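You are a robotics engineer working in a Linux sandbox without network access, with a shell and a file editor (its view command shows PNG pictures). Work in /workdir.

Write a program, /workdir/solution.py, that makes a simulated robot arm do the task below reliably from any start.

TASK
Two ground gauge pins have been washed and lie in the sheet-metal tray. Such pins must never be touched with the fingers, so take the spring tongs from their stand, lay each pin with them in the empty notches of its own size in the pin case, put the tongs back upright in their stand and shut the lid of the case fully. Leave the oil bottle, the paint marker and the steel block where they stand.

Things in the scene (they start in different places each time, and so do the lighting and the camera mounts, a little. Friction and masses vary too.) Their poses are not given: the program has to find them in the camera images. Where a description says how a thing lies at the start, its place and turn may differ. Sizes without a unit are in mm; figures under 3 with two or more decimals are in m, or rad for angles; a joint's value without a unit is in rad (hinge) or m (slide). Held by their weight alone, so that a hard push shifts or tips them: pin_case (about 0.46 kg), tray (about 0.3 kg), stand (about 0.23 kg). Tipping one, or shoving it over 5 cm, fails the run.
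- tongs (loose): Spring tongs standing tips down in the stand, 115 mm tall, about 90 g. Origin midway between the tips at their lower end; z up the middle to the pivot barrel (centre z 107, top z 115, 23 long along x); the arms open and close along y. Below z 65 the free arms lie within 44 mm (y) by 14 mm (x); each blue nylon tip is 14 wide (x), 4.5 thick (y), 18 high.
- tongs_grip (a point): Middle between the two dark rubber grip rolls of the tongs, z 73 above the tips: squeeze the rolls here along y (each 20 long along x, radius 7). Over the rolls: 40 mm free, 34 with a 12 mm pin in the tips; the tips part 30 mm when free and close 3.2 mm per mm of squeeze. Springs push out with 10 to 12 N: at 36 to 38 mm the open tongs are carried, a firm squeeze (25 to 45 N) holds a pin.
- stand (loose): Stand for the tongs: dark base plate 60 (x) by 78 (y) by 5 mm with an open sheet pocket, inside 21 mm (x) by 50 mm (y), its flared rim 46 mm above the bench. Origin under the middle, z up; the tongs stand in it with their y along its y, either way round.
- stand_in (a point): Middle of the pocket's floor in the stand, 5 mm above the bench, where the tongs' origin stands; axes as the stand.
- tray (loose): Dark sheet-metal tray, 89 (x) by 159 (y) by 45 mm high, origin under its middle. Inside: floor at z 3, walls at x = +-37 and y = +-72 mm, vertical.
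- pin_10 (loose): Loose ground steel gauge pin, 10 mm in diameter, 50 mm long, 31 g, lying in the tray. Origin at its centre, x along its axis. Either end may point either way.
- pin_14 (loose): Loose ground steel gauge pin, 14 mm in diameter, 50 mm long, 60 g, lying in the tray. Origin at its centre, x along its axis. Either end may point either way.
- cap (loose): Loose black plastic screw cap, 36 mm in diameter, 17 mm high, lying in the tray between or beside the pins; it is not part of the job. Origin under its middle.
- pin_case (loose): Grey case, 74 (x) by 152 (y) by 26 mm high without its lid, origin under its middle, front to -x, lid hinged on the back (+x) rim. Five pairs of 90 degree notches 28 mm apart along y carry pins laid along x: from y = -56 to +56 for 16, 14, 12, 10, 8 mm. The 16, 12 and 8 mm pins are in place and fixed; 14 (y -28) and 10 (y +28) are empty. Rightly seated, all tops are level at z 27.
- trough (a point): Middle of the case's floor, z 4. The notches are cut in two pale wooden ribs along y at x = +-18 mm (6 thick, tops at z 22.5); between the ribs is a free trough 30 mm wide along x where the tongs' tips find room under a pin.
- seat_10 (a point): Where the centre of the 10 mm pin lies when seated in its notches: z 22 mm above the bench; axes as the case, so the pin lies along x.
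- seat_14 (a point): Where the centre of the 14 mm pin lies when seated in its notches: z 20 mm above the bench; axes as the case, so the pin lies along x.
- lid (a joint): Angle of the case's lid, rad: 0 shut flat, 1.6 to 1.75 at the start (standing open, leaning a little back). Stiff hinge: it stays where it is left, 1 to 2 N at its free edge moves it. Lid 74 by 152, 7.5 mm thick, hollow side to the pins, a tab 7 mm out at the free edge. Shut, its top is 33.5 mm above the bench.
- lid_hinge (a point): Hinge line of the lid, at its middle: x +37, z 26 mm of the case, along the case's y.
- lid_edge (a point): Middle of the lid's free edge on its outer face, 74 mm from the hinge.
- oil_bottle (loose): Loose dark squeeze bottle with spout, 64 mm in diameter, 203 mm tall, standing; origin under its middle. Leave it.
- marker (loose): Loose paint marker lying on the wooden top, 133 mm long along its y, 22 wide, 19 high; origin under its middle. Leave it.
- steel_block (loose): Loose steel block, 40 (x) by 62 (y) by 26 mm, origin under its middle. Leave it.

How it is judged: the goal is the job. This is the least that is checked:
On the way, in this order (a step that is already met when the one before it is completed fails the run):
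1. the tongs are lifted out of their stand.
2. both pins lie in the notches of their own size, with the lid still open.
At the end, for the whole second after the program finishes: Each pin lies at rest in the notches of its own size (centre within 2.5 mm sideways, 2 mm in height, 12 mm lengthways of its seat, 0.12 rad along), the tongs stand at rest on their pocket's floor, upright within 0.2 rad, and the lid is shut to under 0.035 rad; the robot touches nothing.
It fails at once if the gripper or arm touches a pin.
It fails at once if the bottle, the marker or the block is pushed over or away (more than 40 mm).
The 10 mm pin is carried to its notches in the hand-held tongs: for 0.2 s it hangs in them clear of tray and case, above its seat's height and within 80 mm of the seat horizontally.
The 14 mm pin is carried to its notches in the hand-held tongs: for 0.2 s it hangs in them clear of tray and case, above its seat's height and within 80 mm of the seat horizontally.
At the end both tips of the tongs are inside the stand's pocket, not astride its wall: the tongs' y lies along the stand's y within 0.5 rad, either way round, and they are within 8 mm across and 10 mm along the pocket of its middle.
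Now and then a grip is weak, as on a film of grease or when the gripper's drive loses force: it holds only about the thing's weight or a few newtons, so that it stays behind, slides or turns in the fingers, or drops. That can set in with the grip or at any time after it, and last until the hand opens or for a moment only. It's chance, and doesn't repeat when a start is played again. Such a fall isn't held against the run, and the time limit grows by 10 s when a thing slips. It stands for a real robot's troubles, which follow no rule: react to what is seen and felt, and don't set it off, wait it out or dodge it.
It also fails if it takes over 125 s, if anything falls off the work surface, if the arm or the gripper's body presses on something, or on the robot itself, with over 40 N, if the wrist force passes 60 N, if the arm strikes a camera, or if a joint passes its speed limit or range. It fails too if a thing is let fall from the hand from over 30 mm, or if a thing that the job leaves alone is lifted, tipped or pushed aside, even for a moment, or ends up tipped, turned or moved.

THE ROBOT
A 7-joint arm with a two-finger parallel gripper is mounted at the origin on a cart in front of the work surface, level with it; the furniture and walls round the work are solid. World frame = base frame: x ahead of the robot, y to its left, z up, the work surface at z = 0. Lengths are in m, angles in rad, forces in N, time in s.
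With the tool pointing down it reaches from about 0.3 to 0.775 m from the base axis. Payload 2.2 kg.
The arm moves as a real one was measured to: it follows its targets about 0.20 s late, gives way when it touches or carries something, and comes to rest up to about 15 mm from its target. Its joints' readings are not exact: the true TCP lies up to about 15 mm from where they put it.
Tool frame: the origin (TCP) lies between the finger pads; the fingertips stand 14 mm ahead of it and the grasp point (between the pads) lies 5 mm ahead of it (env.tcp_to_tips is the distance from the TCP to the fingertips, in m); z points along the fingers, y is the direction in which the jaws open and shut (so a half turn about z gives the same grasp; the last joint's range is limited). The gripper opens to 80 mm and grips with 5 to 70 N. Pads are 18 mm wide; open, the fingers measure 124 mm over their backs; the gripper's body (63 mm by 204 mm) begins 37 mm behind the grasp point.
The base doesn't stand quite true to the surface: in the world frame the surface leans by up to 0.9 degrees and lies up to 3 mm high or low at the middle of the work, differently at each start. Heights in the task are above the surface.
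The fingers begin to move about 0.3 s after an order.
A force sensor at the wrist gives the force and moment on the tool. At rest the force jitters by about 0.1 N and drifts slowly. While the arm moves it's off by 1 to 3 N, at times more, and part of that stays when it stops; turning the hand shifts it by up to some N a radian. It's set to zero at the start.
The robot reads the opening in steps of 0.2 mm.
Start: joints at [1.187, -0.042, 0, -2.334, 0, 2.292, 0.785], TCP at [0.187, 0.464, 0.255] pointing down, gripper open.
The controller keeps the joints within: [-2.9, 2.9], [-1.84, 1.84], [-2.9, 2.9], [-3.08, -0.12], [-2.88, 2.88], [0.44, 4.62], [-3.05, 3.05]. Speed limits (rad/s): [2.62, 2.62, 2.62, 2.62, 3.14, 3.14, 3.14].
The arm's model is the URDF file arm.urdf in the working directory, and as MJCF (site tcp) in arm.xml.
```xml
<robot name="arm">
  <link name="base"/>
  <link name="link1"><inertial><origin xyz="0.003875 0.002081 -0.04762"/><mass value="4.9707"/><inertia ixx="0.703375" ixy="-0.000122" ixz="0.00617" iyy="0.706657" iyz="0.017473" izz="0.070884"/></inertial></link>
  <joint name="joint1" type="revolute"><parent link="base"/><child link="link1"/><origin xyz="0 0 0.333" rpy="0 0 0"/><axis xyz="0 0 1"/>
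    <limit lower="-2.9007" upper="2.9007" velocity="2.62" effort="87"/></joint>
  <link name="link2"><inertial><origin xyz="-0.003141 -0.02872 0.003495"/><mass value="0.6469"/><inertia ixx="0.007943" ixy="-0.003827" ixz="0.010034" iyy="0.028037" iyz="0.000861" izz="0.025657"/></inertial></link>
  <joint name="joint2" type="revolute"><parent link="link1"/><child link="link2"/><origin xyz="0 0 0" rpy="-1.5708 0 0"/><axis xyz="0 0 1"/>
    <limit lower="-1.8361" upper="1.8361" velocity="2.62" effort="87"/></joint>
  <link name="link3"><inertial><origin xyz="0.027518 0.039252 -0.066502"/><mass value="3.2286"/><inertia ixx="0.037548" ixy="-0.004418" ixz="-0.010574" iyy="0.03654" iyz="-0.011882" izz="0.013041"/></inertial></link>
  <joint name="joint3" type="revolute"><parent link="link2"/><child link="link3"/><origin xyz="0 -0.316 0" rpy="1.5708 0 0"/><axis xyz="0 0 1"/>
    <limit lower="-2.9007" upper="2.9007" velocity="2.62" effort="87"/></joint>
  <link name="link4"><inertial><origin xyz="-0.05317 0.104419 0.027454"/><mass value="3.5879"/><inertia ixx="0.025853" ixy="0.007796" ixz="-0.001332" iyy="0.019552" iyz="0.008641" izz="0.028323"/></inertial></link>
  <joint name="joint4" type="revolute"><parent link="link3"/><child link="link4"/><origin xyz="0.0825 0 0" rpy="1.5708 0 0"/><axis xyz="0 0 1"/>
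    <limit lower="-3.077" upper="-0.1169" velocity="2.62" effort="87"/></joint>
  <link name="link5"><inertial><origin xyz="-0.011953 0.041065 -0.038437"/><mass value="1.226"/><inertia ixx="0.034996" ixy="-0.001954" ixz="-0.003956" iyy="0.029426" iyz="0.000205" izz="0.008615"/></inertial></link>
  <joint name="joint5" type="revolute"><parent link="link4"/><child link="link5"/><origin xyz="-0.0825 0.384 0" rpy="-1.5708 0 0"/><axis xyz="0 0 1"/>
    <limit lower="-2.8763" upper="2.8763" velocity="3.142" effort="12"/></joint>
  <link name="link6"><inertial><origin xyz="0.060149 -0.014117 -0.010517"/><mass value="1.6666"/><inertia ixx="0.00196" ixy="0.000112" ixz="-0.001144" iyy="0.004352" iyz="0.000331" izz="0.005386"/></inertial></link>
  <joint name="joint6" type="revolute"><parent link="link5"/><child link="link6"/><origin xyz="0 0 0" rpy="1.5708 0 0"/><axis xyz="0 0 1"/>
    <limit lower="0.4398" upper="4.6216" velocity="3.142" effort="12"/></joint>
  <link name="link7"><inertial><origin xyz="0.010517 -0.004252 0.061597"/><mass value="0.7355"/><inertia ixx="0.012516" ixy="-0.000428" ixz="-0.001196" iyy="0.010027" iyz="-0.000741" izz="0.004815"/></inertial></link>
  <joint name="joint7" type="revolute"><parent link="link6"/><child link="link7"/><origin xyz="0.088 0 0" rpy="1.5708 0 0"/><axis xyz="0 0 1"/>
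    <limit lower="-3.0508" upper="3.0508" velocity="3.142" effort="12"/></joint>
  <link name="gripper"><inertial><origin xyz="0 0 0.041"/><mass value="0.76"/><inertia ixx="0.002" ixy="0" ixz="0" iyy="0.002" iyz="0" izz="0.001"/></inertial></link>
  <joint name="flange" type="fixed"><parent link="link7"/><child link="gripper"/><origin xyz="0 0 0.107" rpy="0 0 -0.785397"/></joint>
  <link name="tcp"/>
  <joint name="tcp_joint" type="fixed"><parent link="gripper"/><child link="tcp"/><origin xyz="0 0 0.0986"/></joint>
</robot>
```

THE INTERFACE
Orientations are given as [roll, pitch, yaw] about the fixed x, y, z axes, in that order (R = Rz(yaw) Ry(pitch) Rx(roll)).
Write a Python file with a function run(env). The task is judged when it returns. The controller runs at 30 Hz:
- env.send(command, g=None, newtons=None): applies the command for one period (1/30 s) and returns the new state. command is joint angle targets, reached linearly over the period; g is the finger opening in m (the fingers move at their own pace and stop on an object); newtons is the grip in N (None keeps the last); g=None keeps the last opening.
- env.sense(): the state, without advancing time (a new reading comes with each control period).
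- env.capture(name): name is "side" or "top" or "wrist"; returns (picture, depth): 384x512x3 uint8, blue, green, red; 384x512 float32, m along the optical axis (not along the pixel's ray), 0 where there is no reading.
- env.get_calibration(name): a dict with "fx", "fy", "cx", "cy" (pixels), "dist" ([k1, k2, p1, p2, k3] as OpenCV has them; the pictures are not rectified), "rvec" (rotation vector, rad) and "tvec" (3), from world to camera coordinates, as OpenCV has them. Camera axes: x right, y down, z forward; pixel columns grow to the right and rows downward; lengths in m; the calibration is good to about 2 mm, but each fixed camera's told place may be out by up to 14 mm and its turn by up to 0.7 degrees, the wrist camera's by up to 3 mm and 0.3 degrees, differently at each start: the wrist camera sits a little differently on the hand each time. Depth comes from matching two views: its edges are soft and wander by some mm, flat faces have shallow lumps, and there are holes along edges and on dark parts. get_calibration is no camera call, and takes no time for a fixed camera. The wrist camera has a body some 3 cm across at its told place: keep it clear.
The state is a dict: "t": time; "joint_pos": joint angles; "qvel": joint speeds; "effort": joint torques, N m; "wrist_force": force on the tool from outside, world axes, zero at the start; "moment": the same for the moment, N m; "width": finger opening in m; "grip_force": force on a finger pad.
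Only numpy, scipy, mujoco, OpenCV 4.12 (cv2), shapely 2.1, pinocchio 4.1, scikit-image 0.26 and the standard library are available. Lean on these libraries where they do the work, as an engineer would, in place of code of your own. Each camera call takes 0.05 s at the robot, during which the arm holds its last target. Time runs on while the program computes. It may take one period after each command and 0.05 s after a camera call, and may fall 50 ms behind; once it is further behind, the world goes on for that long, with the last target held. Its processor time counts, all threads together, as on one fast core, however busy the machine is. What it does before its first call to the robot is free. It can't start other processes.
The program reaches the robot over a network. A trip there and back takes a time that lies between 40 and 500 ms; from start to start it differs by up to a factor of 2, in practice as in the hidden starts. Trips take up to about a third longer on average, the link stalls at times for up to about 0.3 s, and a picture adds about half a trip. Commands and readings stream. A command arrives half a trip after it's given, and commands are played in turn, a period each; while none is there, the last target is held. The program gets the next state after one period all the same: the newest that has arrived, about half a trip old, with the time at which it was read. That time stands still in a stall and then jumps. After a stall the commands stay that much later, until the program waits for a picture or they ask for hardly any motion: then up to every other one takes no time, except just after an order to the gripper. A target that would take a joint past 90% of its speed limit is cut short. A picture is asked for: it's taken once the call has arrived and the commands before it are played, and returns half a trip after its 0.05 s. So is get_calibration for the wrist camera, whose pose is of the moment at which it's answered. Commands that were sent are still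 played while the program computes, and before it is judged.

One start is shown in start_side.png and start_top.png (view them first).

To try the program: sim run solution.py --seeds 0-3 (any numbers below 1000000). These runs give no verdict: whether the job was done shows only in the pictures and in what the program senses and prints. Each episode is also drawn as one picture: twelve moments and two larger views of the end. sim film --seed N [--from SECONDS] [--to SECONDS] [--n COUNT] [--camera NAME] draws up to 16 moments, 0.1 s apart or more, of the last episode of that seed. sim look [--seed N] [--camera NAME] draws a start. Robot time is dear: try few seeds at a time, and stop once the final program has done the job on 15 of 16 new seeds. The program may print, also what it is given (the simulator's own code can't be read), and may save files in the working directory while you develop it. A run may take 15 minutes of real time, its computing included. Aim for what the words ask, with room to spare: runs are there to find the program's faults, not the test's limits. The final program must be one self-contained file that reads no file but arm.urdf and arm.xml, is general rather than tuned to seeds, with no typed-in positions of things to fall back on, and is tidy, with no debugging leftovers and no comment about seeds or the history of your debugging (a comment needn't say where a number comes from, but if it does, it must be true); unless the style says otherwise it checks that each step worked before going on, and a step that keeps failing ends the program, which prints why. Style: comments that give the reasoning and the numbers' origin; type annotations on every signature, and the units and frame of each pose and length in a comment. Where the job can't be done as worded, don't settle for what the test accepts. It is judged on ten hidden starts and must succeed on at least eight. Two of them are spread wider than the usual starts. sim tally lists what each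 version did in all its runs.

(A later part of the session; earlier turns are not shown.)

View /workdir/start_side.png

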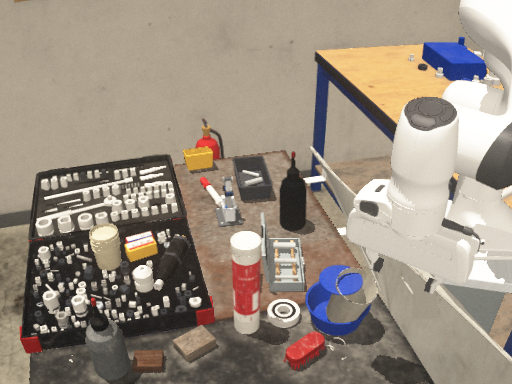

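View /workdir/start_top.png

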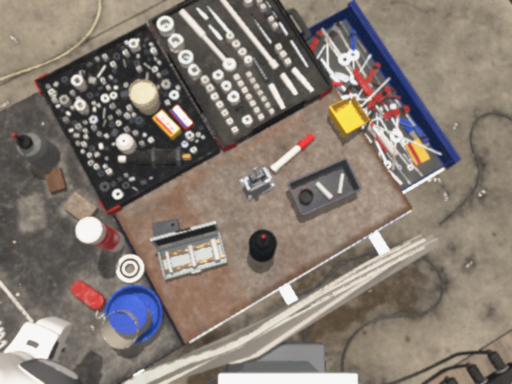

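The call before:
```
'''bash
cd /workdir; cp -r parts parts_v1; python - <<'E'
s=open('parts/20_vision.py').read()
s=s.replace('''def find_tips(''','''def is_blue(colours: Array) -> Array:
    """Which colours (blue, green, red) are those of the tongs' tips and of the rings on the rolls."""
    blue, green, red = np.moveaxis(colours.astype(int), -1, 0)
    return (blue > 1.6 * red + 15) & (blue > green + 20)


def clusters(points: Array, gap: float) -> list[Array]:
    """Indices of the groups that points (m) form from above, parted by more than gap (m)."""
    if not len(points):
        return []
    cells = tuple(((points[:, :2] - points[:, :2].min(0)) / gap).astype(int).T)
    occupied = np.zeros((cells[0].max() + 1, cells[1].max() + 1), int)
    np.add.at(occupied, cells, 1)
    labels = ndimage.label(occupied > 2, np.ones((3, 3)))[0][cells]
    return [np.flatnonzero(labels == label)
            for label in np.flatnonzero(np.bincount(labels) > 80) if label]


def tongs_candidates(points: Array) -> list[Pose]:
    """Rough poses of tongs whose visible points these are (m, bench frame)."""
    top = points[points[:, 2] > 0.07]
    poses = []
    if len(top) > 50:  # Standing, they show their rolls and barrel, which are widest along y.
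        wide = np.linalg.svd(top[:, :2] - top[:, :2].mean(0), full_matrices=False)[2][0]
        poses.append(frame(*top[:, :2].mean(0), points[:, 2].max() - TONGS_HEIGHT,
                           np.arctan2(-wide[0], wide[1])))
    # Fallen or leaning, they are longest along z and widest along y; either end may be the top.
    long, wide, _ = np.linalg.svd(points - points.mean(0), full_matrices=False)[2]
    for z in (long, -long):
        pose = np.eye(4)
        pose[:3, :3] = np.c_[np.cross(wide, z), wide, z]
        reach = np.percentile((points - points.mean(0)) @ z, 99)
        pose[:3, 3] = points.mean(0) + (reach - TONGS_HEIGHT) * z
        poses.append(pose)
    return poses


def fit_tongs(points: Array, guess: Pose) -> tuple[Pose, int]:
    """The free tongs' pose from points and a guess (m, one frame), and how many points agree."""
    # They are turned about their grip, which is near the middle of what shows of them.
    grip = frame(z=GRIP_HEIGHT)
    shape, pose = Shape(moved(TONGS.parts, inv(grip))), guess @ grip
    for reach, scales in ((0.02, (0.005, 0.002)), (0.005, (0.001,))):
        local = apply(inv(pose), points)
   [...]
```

```text
seed 4: ran (85.21 s, 4.17 s of it while the program computed)
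  peaks (forces smoothed over 0.04 s; joint_speed as a share of its limit): {'wrist_N': 4.68, 'joint_speed': 0.58}
  printed:
    3.8 DBG mount [-0.8997  0.934  -4.0051] 1.0 6341 87.0
    6.5 DBG fit tongs 3817 0.9944444444444445
    6.5 DBG tongs 3796 [0.5856 0.054  0.0046] [-0.0143  0.0359  0.9993] [-0.7156  0.6976 -0.0353] [-2.4994 -4.8338  4.5931]
    8.9 DBG grip 0.017352 35.00069618225098
    13.9 DBG lowered [ 0.6639 -0.0035  1.1414] False
    17.7 DBG fit tongs 3485 0.97
    17.7 DBG tongs 3380 [ 0.6354 -0.0359 -0.0004] [-0.0206  0.0075  0.9998] [ 0.727  -0.6864  0.0201] [ -28.3383 -101.0862   -0.4484]
    21.1 DBG grip 0.037596 10.910283476114273
    23.8 DBG rolls [1.0692 0.     1.4271] 0.9388888888888889 3845
    23.8 DBG tips [0.6927 1.0445 0.0771] [  0.5738   1.0402 -82.6619]
    25.6 DBG rolls [0.974  0.     1.4383] 0.9444444444444444 3777
    25.6 DBG tips [-0.2743  0.2655 -0.024 ] [  0.2993   1.3028 -82.6597]
    27.6 DBG rolls [0.9213 0.     1.4342] 0.9422222222222222 3609
    27.6 DBG tips [-0.0018 -0.251  -0.0043] [  0.2975   1.0541 -82.6637]
    29.8 DBG rolls [0.9993 0.     1.4912] 0.9444444444444444 3371
    29.8 DBG tips [0.0018 0.251  0.0043] [  0.2993   1.3028 -82.6597]
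    29.8 Trouble while trying to lay the 14 mm pin: the 14 mm pin is nowhere to be seen.
    29.8 DBG pick [ 0.527  -0.0904  0.0992  0.2359  0.095  -0.039 ] 21 0.0 0
    32.1 DBG rolls [0.8995 0.     1.4944] 0.9411111111111111 3523
    32.1 DBG tips [ 0.276  -0.0146  0.0282] [  0.5755   1.2888 -82.6579]
    32.1 Trouble while trying to lay the 10 mm pin: the 10 mm pin is no longer where it was.
    33.8 DBG rolls [0.9776 0.     1.5163] 0.9466666666666667 3688
    33.8 DBG tips [-0.276   0.0146 -0.0282] [  0.2993   1.3028 -82.6597]
    33.8 DBG pick [ 0.5249 -0.0895  0.0981  0.3036  0.0082 -0.0378] 25 0.0 0
    35.4 DBG rolls [0.9783 0.     1.3713] 0.9322222222222222 3594
    35.4 DBG tips [ 0.276  -0.0146  0.0282] [  0.5755   1.2888 -82.6579]
    35.4 DBG pick [ 0.5208 -0.0889  0.098   0.2816  0.0088 -0.0349] 25 0.0 2068
    38.0 DBG lowered [ 0.6883 -0.021   0.5072] False
    38.0 DBG at pin [-0.6521  0.2205  5.7971]
    38.9 DBG squeeze 0.033499 34.99956676270813
    39.9 DBG place [ 0.4306  0.0708  0.1062  0.2269  0.01   -0.0377] 0.0
    42.0 DBG rolls [1.0139 0.     1.7787] 0.9466666666666667 3142
    42.0 DBG tips [-0.9563 -0.2084 -0.0976] [  0.6329   1.0808 -80.8851]
    42.0 DBG held [ 0.     -0.1663 -1.156 ] [-0.0003  0.0173]
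    42.0 DBG place [ 0.4281  0.0738  0.1068  0.2419 -0.0108 -0.0241] 0.0
    44.3 DBG lowered [0.4371 0.1892 1.3727] False
    46.8 DBG rolls [-0.0466  0.     -0.0305] 0.9044444444444445 3618
    46.8 DBG tips [ 0.  0. -0.] [  0.6329   1.0808 -80.8851]
    46.8 DBG lid 4084 1.665287472281085 0.9966666666666667
    46.8 Done: lay the 14 mm pin.
    48.9 DBG rolls [-0.1233  0.     -0.2152] 0.8977777777777778 3740
    48.9 DBG tips [ 0.2725 -0.0142  0.0254] [  0.9054   1.0671 -80.8859]
    48.9 DBG pick [ 0.5726 -0.1644  0.098   0.6491  0.0074 -0.0313] 21 0.0 0
    50.8 DBG rolls [ 0.0635  0.     -0.2309] 0.8955555555555555 3905
    50.8 DBG tips [-0. -0.  0.] [  0.9054   1.0671 -80.8859]
    50.8 DBG pick [ 0.5726 -0.1638  0.0971  0.6616  0.0112 -0.0327] 21 0.0 2099
    53.2 DBG lowered [ 0.6608 -0.1446  1.1399] False
    53.2 DBG at pin [-0.4159  0.5379  3.1657]
    54.0 DBG squeeze 0.032053 34.99937988817692
    55.0 DBG place [ 0.4156  0.1253  0.1087  0.243  -0.0007 -0.033 ] 0.00029232970249282365
    57.7 DBG rolls [-0.0599  0.      0.1625] 0.93 3314
    57.7 DBG tips [-0.2708  0.2626 -0.021 ] [  0.6347   1.3269 -80.881 ]
    57.7 DBG held [ 2.4091 -0.471   0.1453] [0.0028 0.0061]
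    57.7 DBG place [ 0.414   0.1286  0.1114  0.245  -0.0124 -0.0252] 0.0
    59.9 DBG lowered [0.175  0.0475 0.6651] False
    62.4 DBG rolls [-0.0877  0.      0.1437] 0.9255555555555556 3511
    62.4 DBG tips [-0.0018 -0.2485 -0.0043] [  0.6329   1.0807 -80.8851]
    62.4 DBG lid 4486 1.6644681603388185 0.9988888888888889
    62.4 Done: lay the 10 mm pin.
    64.7 DBG rolls [ 0.0472  0.     -0.1406] 0.8833333333333333 3501
    64.7 DBG tips [ 0.2711 -0.2626  0.022 ] [  0.9039   0.8209 -80.889 ]
    67.1 DBG lowered [0.5396 0.2776 2.4746] False
    71.0 DBG fit tongs 3626 0.9933333333333333
    71.0 DBG tongs 3602 [ 0.3962  0.2378 -0.0006] [-0.0213 -0.0243  0.9995] [0.5149 0.8567 0.0318] [  4.1343 262.9645   5.0729]
    73.5 DBG grip 0.017352 35.00044047832489
    80.5 DBG lowered [0.3162 0.082  1.1992] False
    82.9 DBG fit tongs 3733 0.9911111111111112
    82.9 DBG tongs 3700 [0.5824 0.0565 0.0044] [ 0.0185 -0.0267  0.9995] [-0.6997  0.7137  0.032 ] [-1.1921  1.9127  4.4322]
    82.9 Done: put the tongs back.
    82.9 DBG pinch inf
    82.9 Trouble while trying to shut the lid: there is no room for the hand to push the lid.
    82.9 DBG pinch inf
    82.9 Trouble while trying to shut the lid: there is no room for the hand to push the lid.
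    82.9 DBG pinch inf
    82.9 Trouble while trying to shut the lid: there is no room for the hand to push the lid.
    82.9 DBG pinch inf
    82.9 Stopped: could not shut the lid: there is no room for the hand to push the lid.
    DUMP d0e44d77
seed 4 drawn, picture: /workdir/pics/film_41_4.png
1 run
seed 23: ran (65.66 s, 1.92 s of it while the program computed)
  peaks (forces smoothed over 0.04 s; joint_speed as a share of its limit): {'wrist_N': 14.53, 'joint_speed': 0.58}
  printed:
    4.2 DBG mount [-1.7208  0.6577  0.8444] 1.0 6302 111.0
    6.6 DBG fit tongs 3457 0.9611111111111111
    6.6 DBG tongs 3323 [0.5016 0.03   0.0043] [-0.0268  0.0097  0.9996] [-0.6333  0.7736 -0.0244] [ 1.5977 -2.4222  4.3088]
    10.4 DBG grip 0.037596 10.930238217115402
    13.4 DBG rolls [0.9919 0.     1.3088] 0.9422222222222222 3875
    13.4 DBG tips [0.482  1.7788 0.0697] [ -0.0066   1.7715 -82.6172]
    13.4 DBG pick [ 0.6389 -0.0387  0.1008  1.1109  0.0224 -0.0559] 25 0.0 0
    15.2 DBG rolls [1.0333 0.     1.1812] 0.9466666666666667 4183
    15.2 DBG tips [-0.0024 -0.2446 -0.0058] [ -0.009    1.5292 -82.6227]
    15.2 DBG pick [ 0.6392 -0.0366  0.1005  1.0761  0.0192 -0.0546] 25 0.0 1498
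    17.8 DBG lowered [0.0399 0.0396 0.2618] False
    17.8 DBG at pin [-0.05    0.0244  6.0383]
    18.8 DBG squeeze 0.033499 34.99967177398503
    19.7 DBG place [ 0.4191  0.1469  0.1053  0.2367 -0.0099 -0.0507] 0.0
    22.5 DBG rolls [1.0333 0.     1.5723] 0.96 4046
    22.5 DBG tips [-0.5399  0.2739 -0.047 ] [ -0.549    1.7994 -82.618 ]
    22.5 DBG held [ 2.231  -0.4641  0.2566] [-0.0123  0.0045]
    22.5 DBG place [ 0.4164  0.153   0.1061  0.2296 -0.0208 -0.0413] 0.0
    24.9 DBG lowered [ 0.6179 -0.375   1.2589] False
    27.6 DBG rolls [1.007  0.     1.5128] 0.96 4138
    27.6 DBG tips [ 0.2711 -0.0146  0.0259] [ -0.2779   1.7856 -82.6181]
    27.6 DBG lid 4122 1.6680416426993299 0.9988888888888889
    27.6 Done: lay the 14 mm pin.
    27.6 DBG pick [ 0.6089 -0.0224  0.0996  1.2387  0.0226 -0.0538] 21 0.0 0
    30.1 DBG rolls [1.0268 0.     1.3174] 0.9455555555555556 4308
    30.1 DBG tips [ 0.2712 -0.0147  0.027 ] [ -0.0066   1.7716 -82.6172]
    30.1 Trouble while trying to lay the 10 mm pin: the 10 mm pin is no longer where it was.
    32.2 DBG rolls [1.0426 0.     1.3409] 0.9566666666666667 4173
    32.2 DBG tips [-0. -0.  0.] [ -0.0066   1.7716 -82.6172]
    32.2 DBG pick [ 0.6087 -0.023   0.1     1.2388  0.024  -0.0527] 21 0.0 0
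    34.4 DBG rolls [0.9765 0.     1.3366] 0.9522222222222222 4413
    34.4 DBG tips [-0. -0.  0.] [ -0.0066   1.7716 -82.6172]
    34.4 DBG pick [ 0.6092 -0.0211  0.0999  1.2372  0.0229 -0.0557] 21 0.0 36
    37.0 DBG lowered [-0.0107  0.1552  0.2162] False
    37.0 DBG at pin [-0.1393 -0.0539  4.0797]
    37.9 DBG squeeze 0.032053 35.00005743931979
    38.8 DBG place [ 0.3977  0.2015  0.1053  0.3239 -0.0055 -0.0554] 0.0
    41.6 DBG rolls [0.9862 0.     1.703 ] 0.97 3997
    41.6 DBG tips [-0.5423  0.0293 -0.0529] [ -0.549    1.7994 -82.618 ]
    41.6 DBG held [ 2.7061 -0.5373  0.0274] [-0.0014  0.0078]
    41.6 DBG place [ 0.4001  0.208   0.1096  0.26   -0.022  -0.0399] 0.0
    44.0 DBG lowered [0.4246 0.2346 0.7637] False
    46.8 DBG rolls [0.9645 0.     1.858 ] 0.9544444444444444 4447
    46.8 DBG tips [-0.2881 -0.2595 -0.0328] [  0.1275   1.5417 -80.7651]
    46.8 DBG lid 4814 1.671553737781324 0.9988888888888889
    46.8 Done: lay the 10 mm pin.
    49.0 DBG rolls [ 0.0289  0.     -0.4691] 0.9177777777777778 4422
    49.0 DBG tips [ 0.2656 -0.2563  0.0197] [  0.393    1.2882 -80.7708]
    52.1 DBG lowered [1.2323 0.4452 2.6194] False
    54.9 DBG fit tongs 3734 0.9255555555555556
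    54.9 DBG tongs 3456 [0.5026 0.0287 0.0044] [-0.0188  0.0164  0.9997] [-0.6211  0.7833 -0.0246] [ 1.3764 -4.4784  4.366 ]
    54.9 Done: put the tongs back.
    54.9 DBG pinch inf
    54.9 DBG lid path [ 2.3562 -0.      0.    ] 0 0.019849926812315427
    57.7 DBG lid 4416 1.676128549235662 0.9977777777777778
    57.7 DBG lid path [ 2.3562 -0.      0.    ] 0 0.013060178339751118
    62.5 DBG pressed [-5.7085 -2.1768 13.1884] [ 0.2338 -0.672  -0.7041]
    64.2 DBG lid 23874 0.0011478731212858431 0.9611111111111111
    64.2 Done: shut the lid.
    64.2 DBG friction [0.5401 1.0914 0.6    1.0233 1.2167 0.7354 0.3964 0.8793 1.037  0.6    0.7334 1.1795 0.4988 0.3967]
    DUMP 1e636fcd
seed 23 drawn, picture: /workdir/pics/film_42_23.png
1 run
```

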